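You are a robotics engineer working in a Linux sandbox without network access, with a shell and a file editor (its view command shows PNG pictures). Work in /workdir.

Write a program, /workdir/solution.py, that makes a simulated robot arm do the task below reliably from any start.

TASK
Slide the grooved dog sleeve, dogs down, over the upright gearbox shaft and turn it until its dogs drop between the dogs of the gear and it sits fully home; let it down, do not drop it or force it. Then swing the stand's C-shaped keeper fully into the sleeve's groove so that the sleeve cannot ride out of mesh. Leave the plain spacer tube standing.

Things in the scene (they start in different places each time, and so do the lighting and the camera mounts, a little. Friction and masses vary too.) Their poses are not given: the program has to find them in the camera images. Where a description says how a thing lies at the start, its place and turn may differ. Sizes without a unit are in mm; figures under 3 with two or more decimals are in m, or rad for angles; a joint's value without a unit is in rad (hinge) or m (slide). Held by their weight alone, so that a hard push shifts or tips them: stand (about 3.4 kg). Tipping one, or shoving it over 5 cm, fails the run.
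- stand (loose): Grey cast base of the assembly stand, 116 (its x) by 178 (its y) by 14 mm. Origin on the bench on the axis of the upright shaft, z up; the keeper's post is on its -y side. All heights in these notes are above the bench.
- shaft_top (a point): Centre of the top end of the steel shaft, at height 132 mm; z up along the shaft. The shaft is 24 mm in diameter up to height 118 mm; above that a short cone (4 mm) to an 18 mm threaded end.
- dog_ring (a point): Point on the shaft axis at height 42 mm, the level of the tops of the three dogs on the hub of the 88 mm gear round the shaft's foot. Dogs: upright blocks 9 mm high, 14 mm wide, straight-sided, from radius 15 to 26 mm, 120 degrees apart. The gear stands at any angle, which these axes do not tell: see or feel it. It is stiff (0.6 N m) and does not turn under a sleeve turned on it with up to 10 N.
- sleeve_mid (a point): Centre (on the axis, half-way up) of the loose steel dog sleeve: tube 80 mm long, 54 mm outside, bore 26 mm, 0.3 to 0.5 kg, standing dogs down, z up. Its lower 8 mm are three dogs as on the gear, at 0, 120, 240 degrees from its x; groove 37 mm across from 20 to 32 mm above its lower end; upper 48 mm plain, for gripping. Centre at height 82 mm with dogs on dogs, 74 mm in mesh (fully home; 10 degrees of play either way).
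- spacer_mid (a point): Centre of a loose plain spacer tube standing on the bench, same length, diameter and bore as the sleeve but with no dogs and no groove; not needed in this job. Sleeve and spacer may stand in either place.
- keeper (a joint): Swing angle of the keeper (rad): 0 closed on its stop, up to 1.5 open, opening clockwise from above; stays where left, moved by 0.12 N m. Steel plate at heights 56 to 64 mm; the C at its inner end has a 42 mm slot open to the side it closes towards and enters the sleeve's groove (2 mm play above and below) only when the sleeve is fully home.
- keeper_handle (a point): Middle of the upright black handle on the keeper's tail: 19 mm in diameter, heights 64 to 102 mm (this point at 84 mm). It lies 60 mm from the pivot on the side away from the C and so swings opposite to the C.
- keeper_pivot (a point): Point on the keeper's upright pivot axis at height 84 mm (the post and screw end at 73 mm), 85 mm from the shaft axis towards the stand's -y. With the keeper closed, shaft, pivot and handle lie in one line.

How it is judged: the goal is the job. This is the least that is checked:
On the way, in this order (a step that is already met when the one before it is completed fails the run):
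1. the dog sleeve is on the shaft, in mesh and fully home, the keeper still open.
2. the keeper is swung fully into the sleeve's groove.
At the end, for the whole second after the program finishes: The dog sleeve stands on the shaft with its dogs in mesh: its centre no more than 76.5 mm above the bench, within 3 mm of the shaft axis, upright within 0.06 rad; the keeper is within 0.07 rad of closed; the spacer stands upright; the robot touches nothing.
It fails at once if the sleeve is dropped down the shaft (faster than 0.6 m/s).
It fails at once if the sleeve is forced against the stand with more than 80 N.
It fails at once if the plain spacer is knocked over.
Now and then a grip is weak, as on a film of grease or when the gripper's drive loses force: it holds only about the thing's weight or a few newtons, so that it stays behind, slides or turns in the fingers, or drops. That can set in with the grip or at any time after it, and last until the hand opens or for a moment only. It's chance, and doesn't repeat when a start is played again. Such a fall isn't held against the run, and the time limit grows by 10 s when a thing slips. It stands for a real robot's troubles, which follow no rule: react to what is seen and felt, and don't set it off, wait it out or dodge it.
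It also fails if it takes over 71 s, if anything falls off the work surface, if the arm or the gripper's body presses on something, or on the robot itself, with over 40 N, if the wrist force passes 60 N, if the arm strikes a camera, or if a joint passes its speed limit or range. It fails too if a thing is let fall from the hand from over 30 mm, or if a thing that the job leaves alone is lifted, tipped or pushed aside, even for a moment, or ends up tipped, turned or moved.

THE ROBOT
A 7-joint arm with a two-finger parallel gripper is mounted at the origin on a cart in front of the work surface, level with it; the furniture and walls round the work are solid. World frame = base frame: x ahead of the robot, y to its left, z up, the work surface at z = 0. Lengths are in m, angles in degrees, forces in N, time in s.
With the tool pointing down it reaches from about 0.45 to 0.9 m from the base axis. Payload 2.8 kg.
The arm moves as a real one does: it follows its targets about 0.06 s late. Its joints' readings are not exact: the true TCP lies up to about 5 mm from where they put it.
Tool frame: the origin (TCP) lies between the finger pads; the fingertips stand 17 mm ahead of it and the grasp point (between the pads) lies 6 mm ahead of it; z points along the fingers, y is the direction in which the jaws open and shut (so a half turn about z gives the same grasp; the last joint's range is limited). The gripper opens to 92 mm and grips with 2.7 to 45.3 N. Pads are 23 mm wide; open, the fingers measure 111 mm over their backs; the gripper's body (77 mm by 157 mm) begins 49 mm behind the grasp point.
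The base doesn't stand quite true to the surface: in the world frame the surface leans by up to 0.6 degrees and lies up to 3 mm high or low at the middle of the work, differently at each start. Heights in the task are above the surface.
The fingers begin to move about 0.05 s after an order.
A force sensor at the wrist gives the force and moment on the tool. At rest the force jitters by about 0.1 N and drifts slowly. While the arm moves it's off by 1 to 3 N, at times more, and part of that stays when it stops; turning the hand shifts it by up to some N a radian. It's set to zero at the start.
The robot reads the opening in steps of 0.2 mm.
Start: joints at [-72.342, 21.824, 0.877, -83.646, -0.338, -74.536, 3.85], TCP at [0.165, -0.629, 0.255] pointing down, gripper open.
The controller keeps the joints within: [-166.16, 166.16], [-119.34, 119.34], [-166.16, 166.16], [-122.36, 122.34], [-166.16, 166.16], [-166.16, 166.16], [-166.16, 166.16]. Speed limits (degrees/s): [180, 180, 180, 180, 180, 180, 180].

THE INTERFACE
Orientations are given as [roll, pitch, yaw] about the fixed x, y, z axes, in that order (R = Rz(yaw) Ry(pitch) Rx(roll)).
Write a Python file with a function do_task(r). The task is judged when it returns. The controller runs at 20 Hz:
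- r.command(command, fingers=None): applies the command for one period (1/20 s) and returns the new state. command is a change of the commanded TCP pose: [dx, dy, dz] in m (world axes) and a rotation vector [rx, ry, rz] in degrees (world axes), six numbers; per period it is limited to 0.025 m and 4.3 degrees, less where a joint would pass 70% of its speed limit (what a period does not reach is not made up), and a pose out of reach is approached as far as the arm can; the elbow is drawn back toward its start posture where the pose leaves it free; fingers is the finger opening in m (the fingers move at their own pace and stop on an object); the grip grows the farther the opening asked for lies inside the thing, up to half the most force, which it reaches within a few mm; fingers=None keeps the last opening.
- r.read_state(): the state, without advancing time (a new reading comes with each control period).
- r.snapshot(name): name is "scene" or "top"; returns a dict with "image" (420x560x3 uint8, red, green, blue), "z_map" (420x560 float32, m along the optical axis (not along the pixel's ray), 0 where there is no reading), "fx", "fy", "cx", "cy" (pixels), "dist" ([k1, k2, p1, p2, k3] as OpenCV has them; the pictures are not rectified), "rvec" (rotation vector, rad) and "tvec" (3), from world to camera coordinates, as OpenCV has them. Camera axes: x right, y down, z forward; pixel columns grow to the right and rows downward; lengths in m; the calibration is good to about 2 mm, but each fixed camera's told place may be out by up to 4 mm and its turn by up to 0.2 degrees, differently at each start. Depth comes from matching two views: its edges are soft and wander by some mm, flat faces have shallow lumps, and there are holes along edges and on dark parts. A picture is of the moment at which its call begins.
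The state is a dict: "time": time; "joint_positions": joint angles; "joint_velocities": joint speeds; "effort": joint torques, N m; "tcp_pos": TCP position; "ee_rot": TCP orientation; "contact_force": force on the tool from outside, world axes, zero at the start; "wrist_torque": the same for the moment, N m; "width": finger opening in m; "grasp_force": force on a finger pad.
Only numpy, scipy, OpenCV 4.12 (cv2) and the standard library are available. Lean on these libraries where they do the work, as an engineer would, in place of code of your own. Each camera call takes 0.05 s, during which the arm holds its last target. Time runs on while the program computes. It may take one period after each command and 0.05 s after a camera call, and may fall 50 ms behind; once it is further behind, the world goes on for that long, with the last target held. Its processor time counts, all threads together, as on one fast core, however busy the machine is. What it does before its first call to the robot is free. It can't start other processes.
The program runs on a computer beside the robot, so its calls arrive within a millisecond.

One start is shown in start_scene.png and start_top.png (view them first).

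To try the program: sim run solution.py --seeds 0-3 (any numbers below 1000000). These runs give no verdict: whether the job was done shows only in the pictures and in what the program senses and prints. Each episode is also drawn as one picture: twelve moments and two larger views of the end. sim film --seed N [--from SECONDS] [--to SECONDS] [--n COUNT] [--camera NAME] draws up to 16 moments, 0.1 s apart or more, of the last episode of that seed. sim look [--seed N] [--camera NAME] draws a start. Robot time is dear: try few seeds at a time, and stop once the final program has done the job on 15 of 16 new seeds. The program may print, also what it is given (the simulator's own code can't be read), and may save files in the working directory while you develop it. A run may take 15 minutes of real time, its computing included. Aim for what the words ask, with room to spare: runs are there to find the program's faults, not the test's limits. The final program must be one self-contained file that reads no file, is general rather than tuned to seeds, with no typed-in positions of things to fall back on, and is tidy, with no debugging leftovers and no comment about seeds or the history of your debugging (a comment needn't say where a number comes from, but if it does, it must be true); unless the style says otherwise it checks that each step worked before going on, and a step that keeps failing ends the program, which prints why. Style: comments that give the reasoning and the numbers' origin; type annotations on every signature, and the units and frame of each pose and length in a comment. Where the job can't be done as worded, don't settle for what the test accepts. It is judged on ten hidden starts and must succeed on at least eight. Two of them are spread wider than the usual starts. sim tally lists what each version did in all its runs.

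View /workdir/start_scene.png

View /workdir/start_top.png

```bash
cd /workdir; ls -la; sim --help; sim run --help; nproc; python3 -c "import matplotlib; print('mpl')"
```

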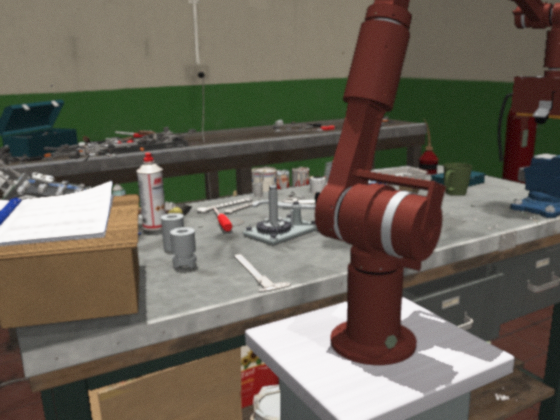

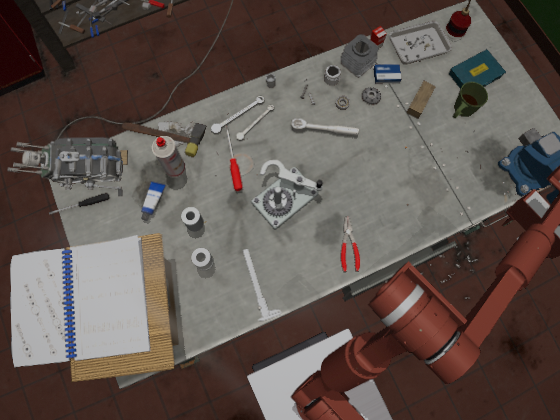

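```text
total 684
drwxr-xr-x  3 agent agent   4096 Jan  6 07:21 .
drwxr-xr-x 23 root  root    4096 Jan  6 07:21 ..
drwxr-xr-x  2 agent agent   4096 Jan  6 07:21 pics
-rw-r--r--  1 agent agent 358834 Jan  1  1970 start_scene.png
-rw-r--r--  1 agent agent 325621 Jan  1  1970 start_top.png
usage: sim [-h] {run,look,film,tally} ...

positional arguments:
  {run,look,film,tally}

options:
  -h, --help            show this help message and exit
usage: sim run [-h] [--seeds SEEDS] [--film] program

positional arguments:
  program

options:
  -h, --help     show this help message and exit
  --seeds SEEDS
  --film
4
Traceback (most recent call last):
  File "<string>", line 1, in <module>
    import matplotlib; print('mpl')
    ^^^^^^^^^^^^^^^^^
ModuleNotFoundError: No module named 'matplotlib'
```

```bash
cd /workdir; mkdir -p data; cat > cap.py <<'E'
import numpy as np, pickle, os, glob
def do_task(r):
    s=r.read_state()
    d={'state':s,'top':[r.snapshot('top') for _ in range(4)],'scene':[r.snapshot('scene') for _ in range(4)]}
    n=int(abs(d['top'][0]['tvec'][0])*1e6)
    pickle.dump(d,open(f'data/c{len(glob.glob("data/c*"))}_{n}.pk','wb'))
    print(n,s)
    for k in('top','scene'): print({a:b for a,b in d[k][0].items() if a not in('image','z_map')})
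E
sim run cap.py --seeds 0-5; ls data pics; sim look --help; sim film --help
```

```text
seed 0: ran (1.7 s)
  peaks (forces smoothed over 0.04 s; joint_speed as a share of its limit): {'wrist_N': 0.06, 'joint_speed': 0.0}
  printed:
    127074 {'time': 0.0, 'joint_positions': array([-72.23779954,  21.82424267,   1.01517978, -83.65093932,
            -0.17589783, -74.53282124,   3.9027685 ]), 'joint_velocities': array([-0.11177951, -0.04144078, -0.05447189,  0.00927955, -0.02154685,
            0.07352764,  0.00512083]), 'effort': array([-1.24509532e-01, -2.49679540e+01, -1.01621787e+00,  1.20204204e+01,
           -5.56722969e-01, -2.80638760e-01,  1.60732014e-02]), 'tcp_pos': array([ 0.16834206, -0.62786629,  0.25523712]), 'ee_rot': array([-1.79792936e+02,  1.87968011e-02, -7.51511673e+01]), 'contact_force': array([0., 0., 0.]), 'wrist_torque': array([-0.00306467, -0.00198234, -0.00460975]), 'grasp_force': 0.0, 'width': 0.091616}
    {'fx': 471.5473574778035, 'fy': 471.5473574778035, 'cx': 277.07128214412336, 'cy': 211.70920416533266, 'dist': array([-0.12560935,  0.        ,  0.        ,  0.        ,  0.        ]), 'rvec': array([ 1.63113598, -2.46121242,  0.36592569]), 'tvec': array([0.12707458, 0.52860999, 1.26209931])}
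    {'fx': 549.1325457296987, 'fy': 549.1325457296987, 'cx': 280.5221333483324, 'cy': 209.17668155365834, 'dist': array([-0.03906611,  0.        ,  0.        ,  0.        ,  0.        ]), 'rvec': array([ 1.02536492, -1.83156474,  1.36672147]), 'tvec': array([0.1507661 , 0.22211863, 0.88730542])}
seed 1: ran (1.7 s)
  peaks (forces smoothed over 0.04 s; joint_speed as a share of its limit): {'wrist_N': 0.01, 'joint_speed': 0.0}
  printed:
    140889 {'time': 0.0, 'joint_positions': array([-72.44720864,  21.82450114,   1.01144957, -83.80016833,
            -0.33457684, -74.38239904,   3.89243015]), 'joint_velocities': array([-0.04024347, -0.01784767,  0.05103975,  0.03466361,  0.04302201,
            0.06643166,  0.02151471]), 'effort': array([ 1.62930516e-01, -2.50334354e+01, -8.82013271e-01,  9.79462694e+00,
           -8.10133286e-01, -5.07933292e-02,  1.62539859e-02]), 'tcp_pos': array([ 0.16521639, -0.62843083,  0.25412739]), 'ee_rot': array([-1.79946586e+02,  7.29229828e-03, -7.53105690e+01]), 'contact_force': array([0., 0., 0.]), 'wrist_torque': array([ 0.00454895, -0.01040778,  0.00307925]), 'grasp_force': 0.0, 'width': 0.091616}
    {'fx': 471.5473574778035, 'fy': 471.5473574778035, 'cx': 277.07128214412336, 'cy': 211.70920416533266, 'dist': array([-0.12560935,  0.        ,  0.        ,  0.        ,  0.        ]), 'rvec': array([ 1.53772878, -2.55093884,  0.34830752]), 'tvec': array([0.14088931, 0.49879109, 1.27021906])}
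    {'fx': 549.1325457296987, 'fy': 549.1325457296987, 'cx': 280.5221333483324, 'cy': 209.17668155365834, 'dist': array([-0.03906611,  0.        ,  0.        ,  0.        ,  0.        ]), 'rvec': array([ 1.07607625, -1.81520816,  1.37126452]), 'tvec': array([0.18366286, 0.23041566, 0.88178608])}
seed 2: ran (1.7 s)
  peaks (forces smoothed over 0.04 s; joint_speed as a share of its limit): {'wrist_N': 0.08, 'joint_speed': 0.0}
  printed:
    125516 {'time': 0.0, 'joint_positions': array([-72.23597764,  21.8245706 ,   1.01637267, -83.65106772,
            -0.33398782, -74.52979608,   3.91530058]), 'joint_velocities': array([ 0.09755669, -0.00961683,  0.11764862, -0.02873916,  0.0969306 ,
           -0.01057392, -0.00138111]), 'effort': array([-1.02099148e-01, -2.49566664e+01, -1.05526402e+00,  1.20306098e+01,
           -8.65449534e-01, -3.00424512e-01,  5.89800501e-03]), 'tcp_pos': array([ 0.16768713, -0.62813852,  0.2553362 ]), 'ee_rot': array([-1.79944314e+02,  5.80180323e-03, -7.51186355e+01]), 'contact_force': array([0., 0., 0.]), 'wrist_torque': array([ 0.00114564,  0.00597686, -0.00325522]), 'grasp_force': 0.0, 'width': 0.091616}
    {'fx': 471.5473574778035, 'fy': 471.5473574778035, 'cx': 277.07128214412336, 'cy': 211.70920416533266, 'dist': array([-0.12560935,  0.        ,  0.        ,  0.        ,  0.        ]), 'rvec': array([ 1.59114634, -2.48544009,  0.34806148]), 'tvec': array([0.1255167 , 0.51425152, 1.28666495])}
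    {'fx': 549.1325457296987, 'fy': 549.1325457296987, 'cx': 280.5221333483324, 'cy': 209.17668155365834, 'dist': array([-0.03906611,  0.        ,  0.        ,  0.        ,  0.        ]), 'rvec': array([ 1.06581648, -1.82092991,  1.3734945 ]), 'tvec': array([0.14738797, 0.22655699, 0.8917456 ])}
seed 3: ran (1.7 s)
  peaks (forces smoothed over 0.04 s; joint_speed as a share of its limit): {'wrist_N': 0.14, 'joint_speed': 0.0}
  printed:
    116396 {'time': 0.0, 'joint_positions': array([-72.23132017,  21.82456801,   1.01230302, -83.79718224,
            -0.33158757, -74.38346494,   3.9408358 ]), 'joint_velocities': array([ 0.15343391,  0.00281226,  0.11372563, -0.05956275, -0.00657066,
           -0.04629385,  0.0194118 ]), 'effort': array([-2.85311430e-01, -2.51120341e+01, -1.20047468e+00,  9.72725107e+00,
           -8.73290427e-01, -4.50921582e-02,  1.71317558e-02]), 'tcp_pos': array([ 0.16760994, -0.6278128 ,  0.25414837]), 'ee_rot': array([-1.79943279e+02,  5.70304646e-03, -7.51431169e+01]), 'contact_force': array([0., 0., 0.]), 'wrist_torque': array([-0.00302752, -0.0042088 , -0.00643599]), 'grasp_force': 0.0, 'width': 0.091616}
    {'fx': 471.5473574778035, 'fy': 471.5473574778035, 'cx': 277.07128214412336, 'cy': 211.70920416533266, 'dist': array([-0.12560935,  0.        ,  0.        ,  0.        ,  0.        ]), 'rvec': array([ 1.61718502, -2.47491411,  0.35412423]), 'tvec': array([0.11639634, 0.51511567, 1.27728237])}
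    {'fx': 549.1325457296987, 'fy': 549.1325457296987, 'cx': 280.5221333483324, 'cy': 209.17668155365834, 'dist': array([-0.03906611,  0.        ,  0.        ,  0.        ,  0.        ]), 'rvec': array([ 1.08646001, -1.79194339,  1.39369018]), 'tvec': array([0.16403902, 0.23628903, 0.88552833])}
seed 4: ran (1.7 s)
  peaks (forces smoothed over 0.04 s; joint_speed as a share of its limit): {'wrist_N': 0.02, 'joint_speed': 0.0}
  printed:
    136396 {'time': 0.0, 'joint_positions': array([-72.44696041,  21.8245348 ,   1.01119062, -83.65070054,
            -0.17608239, -74.53250627,   3.88911262]), 'joint_velocities': array([-0.02977883, -0.0457089 , -0.04255645,  0.02436998, -0.0171589 ,
           -0.00917835, -0.00642519]), 'effort': array([ 1.28823356e-01, -2.51061739e+01, -1.01334107e+00,  1.19969616e+01,
           -5.44559086e-01, -2.77882055e-01,  3.94895811e-03]), 'tcp_pos': array([ 0.16600834, -0.62848649,  0.25523842]), 'ee_rot': array([-1.79794567e+02,  1.83994085e-02, -7.53503296e+01]), 'contact_force': array([0., 0., 0.]), 'wrist_torque': array([ 0.01195432, -0.00858609,  0.01283757]), 'grasp_force': 0.0, 'width': 0.091616}
    {'fx': 471.5473574778035, 'fy': 471.5473574778035, 'cx': 277.07128214412336, 'cy': 211.70920416533266, 'dist': array([-0.12560935,  0.        ,  0.        ,  0.        ,  0.        ]), 'rvec': array([ 1.57083148, -2.50507982,  0.37458064]), 'tvec': array([0.13639606, 0.53467351, 1.25536441])}
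    {'fx': 549.1325457296987, 'fy': 549.1325457296987, 'cx': 280.5221333483324, 'cy': 209.17668155365834, 'dist': array([-0.03906611,  0.        ,  0.        ,  0.        ,  0.        ]), 'rvec': array([ 1.08291499, -1.83411392,  1.3771369 ]), 'tvec': array([0.16975337, 0.23778195, 0.89829238])}
seed 5: ran (1.7 s)
  peaks (forces smoothed over 0.04 s; joint_speed as a share of its limit): {'wrist_N': 0.18, 'joint_speed': 0.0}
  printed:
    117919 {'time': 0.0, 'joint_positions': array([-72.23739485,  21.98585962,   1.01549317, -83.7989204 ,
            -0.17691886, -74.53299035,   3.90640313]), 'joint_velocities': array([ 0.03225578, -0.11508942,  0.02218323,  0.04002788,  0.00792599,
           -0.05951626, -0.02311144]), 'effort': array([-7.22310341e-02, -2.08968877e+01, -1.02120960e+00,  9.73799717e+00,
           -5.46671470e-01, -2.92398466e-01,  1.99106496e-02]), 'tcp_pos': array([ 0.16805123, -0.62697943,  0.25220591]), 'ee_rot': array([-179.81199255,    0.32796672,  -75.15291016]), 'contact_force': array([0., 0., 0.]), 'wrist_torque': array([-0.00101028,  0.00270419,  0.00433485]), 'grasp_force': 0.0, 'width': 0.091616}
    {'fx': 471.5473574778035, 'fy': 471.5473574778035, 'cx': 277.07128214412336, 'cy': 211.70920416533266, 'dist': array([-0.12560935,  0.        ,  0.        ,  0.        ,  0.        ]), 'rvec': array([ 1.60416307, -2.4692165 ,  0.36544656]), 'tvec': array([0.11791976, 0.52548877, 1.28324183])}
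    {'fx': 549.1325457296987, 'fy': 549.1325457296987, 'cx': 280.5221333483324, 'cy': 209.17668155365834, 'dist': array([-0.03906611,  0.        ,  0.        ,  0.        ,  0.        ]), 'rvec': array([ 1.04212542, -1.79662799,  1.37840674]), 'tvec': array([0.18767045, 0.24064011, 0.88658035])}
6 run
data:
c0_140889.pk
c1_116396.pk
c2_127074.pk
c3_125516.pk
c4_117919.pk
c5_136396.pk

pics:
usage: sim look [-h] [--seed SEED] [--camera CAMERA]

options:
  -h, --help       show this help message and exit
  --seed SEED
  --camera CAMERA
usage: sim film [-h] [--seed SEED] [--from START] [--to STOP] [--n N]
                [--camera CAMERA]

options:
  -h, --help       show this help message and exit
  --seed SEED
  --from START
  --to STOP
  --n N
  --camera CAMERA
```

```bash
cd /workdir; cat > lib.py <<'E'
import numpy as np,cv2,pickle,glob
def K(s): return np.array([[s['fx'],0,s['cx']],[0,s['fy'],s['cy']],[0,0,1]])
def cloud(s,z=None):
    z=s['z_map'] if z is None else z
    v,u=np.mgrid[:420,:560]
    n=cv2.undistortPoints(np.stack([u,v],-1).reshape(-1,1,2).astype(float),K(s),s['dist']).reshape(420,560,2)
    P=np.dstack([n*z[...,None],z]);R=cv2.Rodrigues(s['rvec'])[0]
    W=(P-s['tvec'])@R; W[z==0]=np.nan
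    return W
def proj(s,P): return cv2.projectPoints(np.asarray(P,float).reshape(-1,3),s['rvec'],s['tvec'],K(s),s['dist'])[0].reshape(-1,2)
def load(): return [pickle.load(open(f,'rb')) for f in sorted(glob.glob('data/c*'))]
E
cat > v.py <<'E'
from lib import *
D=load()
for k in('top','scene'):
    s=D[0][k][0];print(k,-cv2.Rodrigues(s['rvec'])[0].T@s['tvec'])
    print(np.nanstd([np.where(x['z_map']>0,x['z_map'],np.nan) for x in D[0][k]],0)[200:205,300:305], np.std([x['image'] for x in D[0][k]],0).mean())
cv2.imwrite('a.png',np.vstack([np.hstack([d['top'][0]['image'][...,::-1] for d in D[i:i+3]]) for i in(0,3)]))
cv2.imwrite('b.png',np.vstack([np.hstack([d['scene'][0]['image'][...,::-1] for d in D[i:i+3]]) for i in(0,3)]))
rows=[]
for k,sl in(('top',np.s_[130:300,150:360]),('scene',np.s_[140:310,140:350])):
    s=D[2][k][0];W=cloud(s)
    h=cv2.applyColorMap(np.clip(np.nan_to_num(W[...,2]+.01)/.15*255,0,255).astype('u1'),cv2.COLORMAP_TURBO);h[s['z_map']==0]=0
    rows.append(cv2.resize(np.hstack([s['image'][...,::-1][sl],h[sl]]),None,fx=4,fy=4,interpolation=cv2.INTER_NEAREST))
cv2.imwrite('c.png',np.vstack(rows))
E
python3 v.py
```

View /workdir/a.png

View /workdir/b.png

View /workdir/c.png

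```text
top [0.18619845 0.0572392  1.35799581]
[[0.003084   0.00363747 0.00372617 0.00338864 0.00234087]
 [0.00157654 0.00335856 0.00332747 0.00273752 0.00141281]
 [0.00191912 0.00254503 0.00128308 0.00271005 0.00141579]
 [0.00465718 0.00373773 0.00202399 0.00376034 0.00285742]
 [0.00233392 0.00053501 0.00325622 0.00089352 0.00198148]] 0.3563318659763905
scene [-0.60081912  0.53791179  0.46264176]
[[0.00184875 0.00529575 0.00253916 0.01170521 0.01526289]
 [0.00299978 0.00654966 0.00301128 0.00619291 0.00384709]
 [0.00236052        nan 0.00195649 0.00168723 0.00474964]
 [0.         0.0048744  0.         0.01114011 0.00866461]
 [0.00385236 0.0065532  0.00527599 0.00681439 0.01293593]] 1.4516231783969955
numpy/lib/_nanfunctions_impl.py:2015: RuntimeWarning: Degrees of freedom <= 0 for slice.
  var = nanvar(a, axis=axis, dtype=dtype, out=out, ddof=ddof,
```

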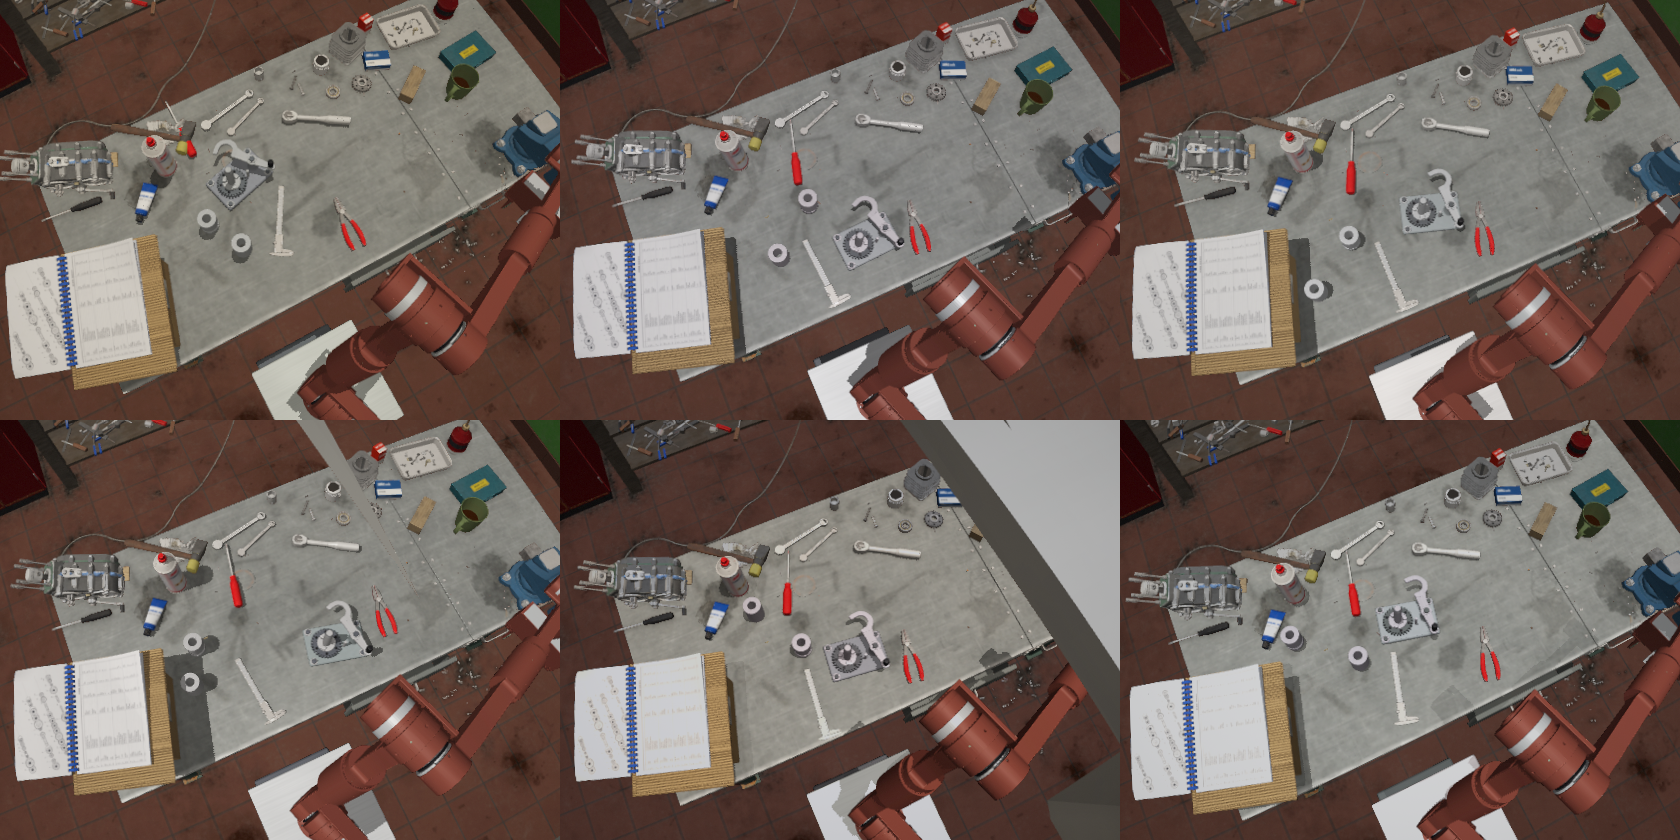

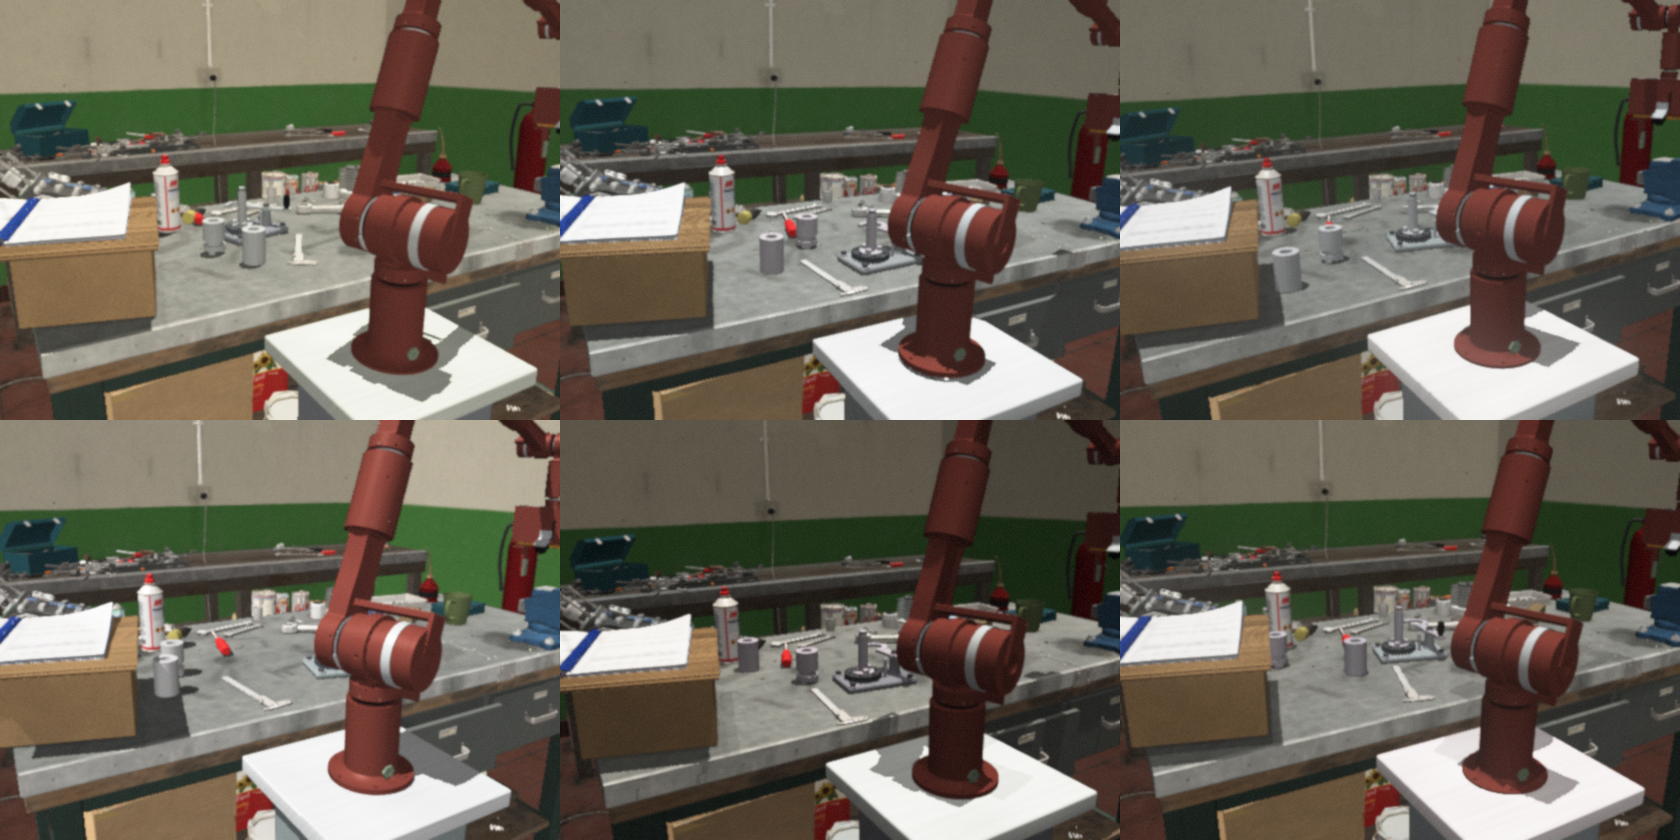

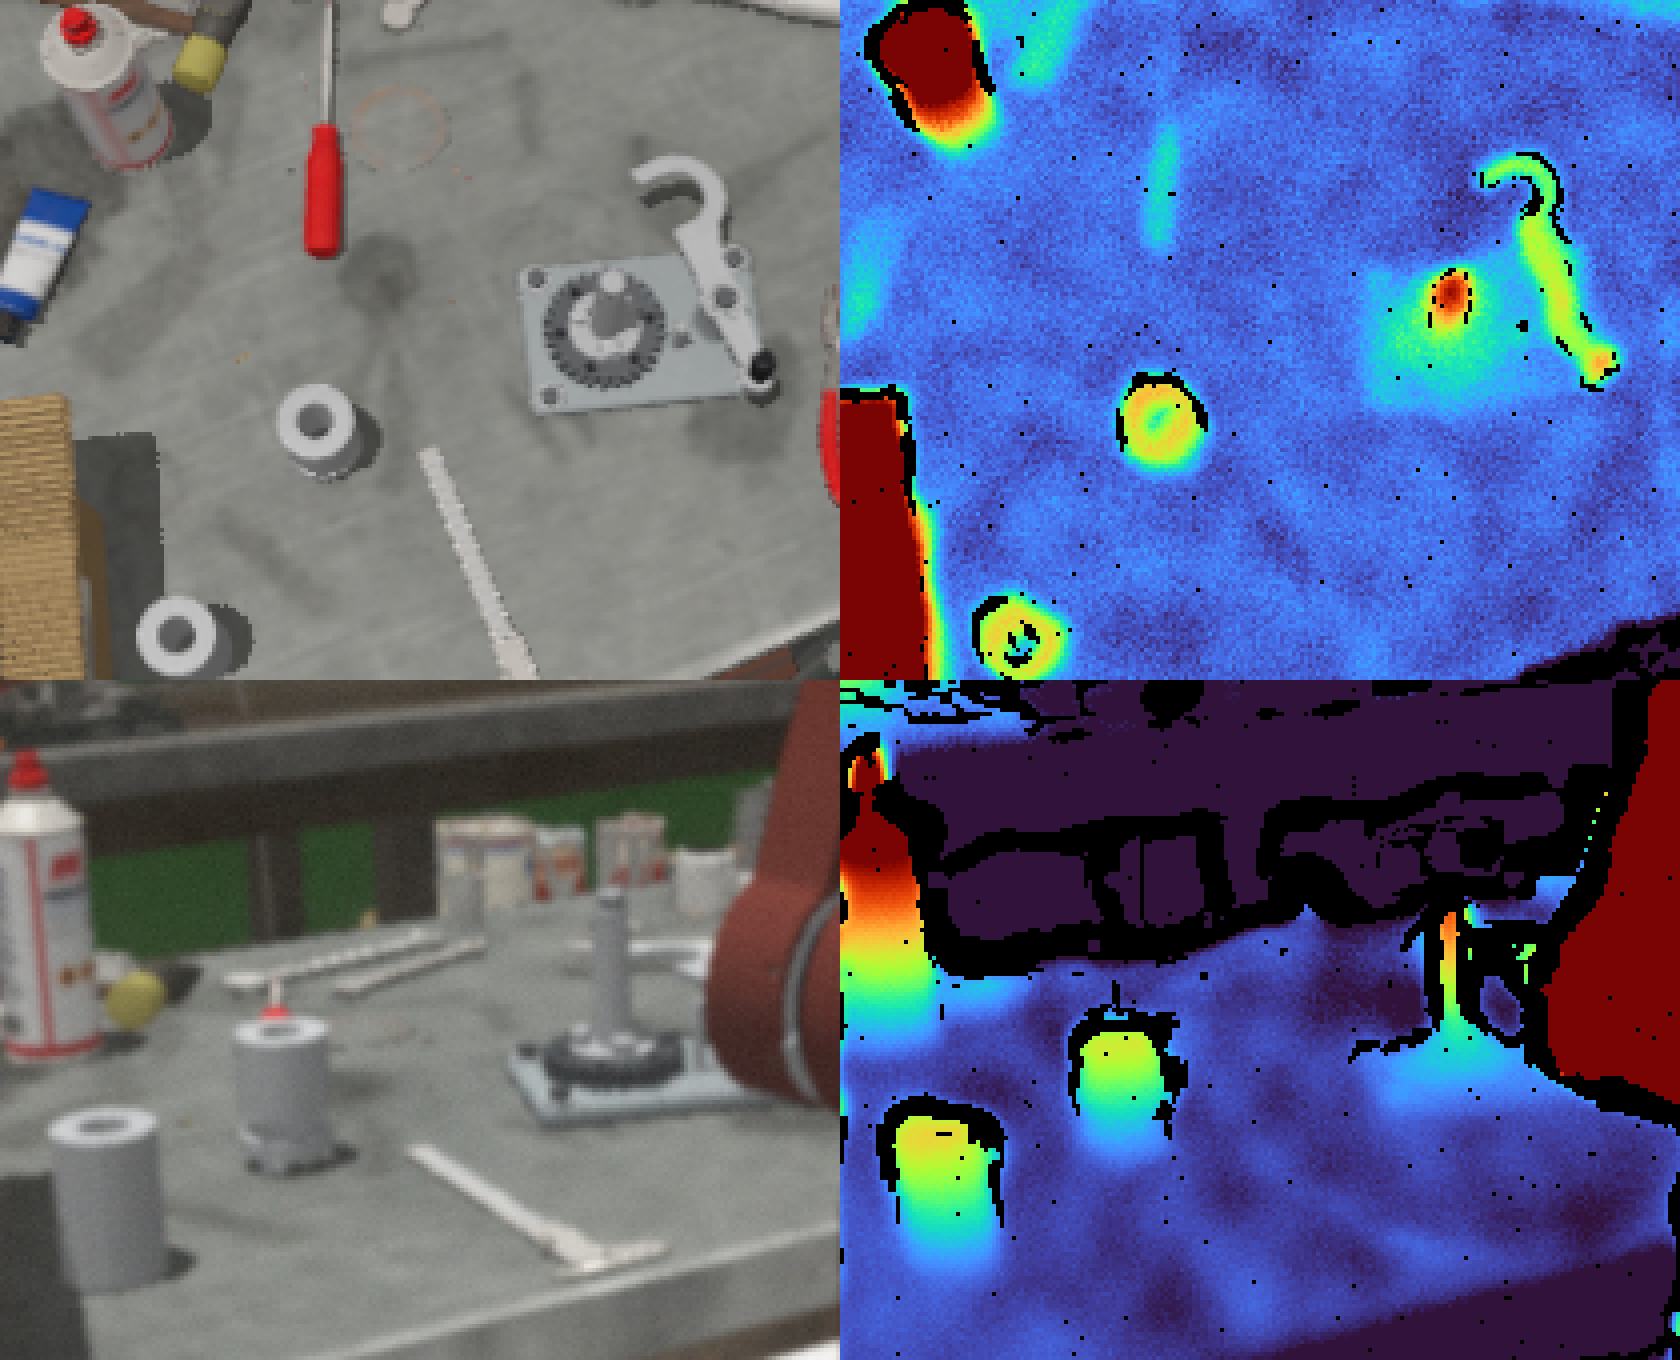

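```bash
cd /workdir; cat > v.py <<'E'
from lib import *
D=load()
T=[[(207,218),(241,243),(232,178)],[(247,198),(218,253),(299,240)],[(229,235),(194,289),(303,210)],[(192,222),(191,262),(330,220)],[(192,186),(240,222),(287,235)],[(170,215),(238,236),(278,200)]]
rows=[];st=[]
for d,t in zip(D,T):
    s=d['top'][0];W=cloud(s);im=np.mean([x['image'] for x in d['top']],0)[...,::-1].astype('u1')
    sc=d['scene'][0];im2=np.mean([x['image'] for x in d['scene']],0)[...,::-1].astype('u1')
    row=[]
    for (u,v) in t[:2]:
        p=np.nanmedian(W[v-7:v+8,u-7:u+8].reshape(-1,3),0);print(p.round(3),end=' ')
        row.append(cv2.resize(im[v-17:v+23,u-20:u+20],None,fx=7,fy=7,interpolation=cv2.INTER_CUBIC))
        a,b=proj(sc,[p[0],p[1],.04])[0].astype(int)
        row.append(cv2.resize(im2[b-28:b+28,a-28:a+28],None,fx=5,fy=5,interpolation=cv2.INTER_CUBIC))
    rows.append(np.hstack(row))
    u,v=t[2];print(np.nanmedian(W[v-3:v+3,u-3:u+3].reshape(-1,3),0).round(3))
    st.append(cv2.resize(im[v-50:v+40,u-35:u+55],None,fx=7,fy=7,interpolation=cv2.INTER_CUBIC))
cv2.imwrite('a.png',np.vstack(rows));cv2.imwrite('b.png',np.vstack([np.hstack(st[:3]),np.hstack(st[3:])]))
E
python3 v.py
```

View /workdir/a.png

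View /workdir/b.png

```text
[0.585 0.075 0.07 ] [0.478 0.023 0.07 ] [ 0.653 -0.038  0.086]
[ 0.597 -0.038  0.065] [0.481 0.102 0.063] [ 0.416 -0.124  0.079]
[0.529 0.062 0.077] [0.426 0.207 0.075] [ 0.512 -0.156  0.083]
[0.599 0.135 0.074] [0.492 0.184 0.071] [ 0.436 -0.229  0.071]
[0.71  0.092 0.071] [0.551 0.003 0.07 ] [ 0.454 -0.102  0.083]
[0.672 0.171 0.07 ] [0.532 0.019 0.071] [ 0.583 -0.131  0.048]
```

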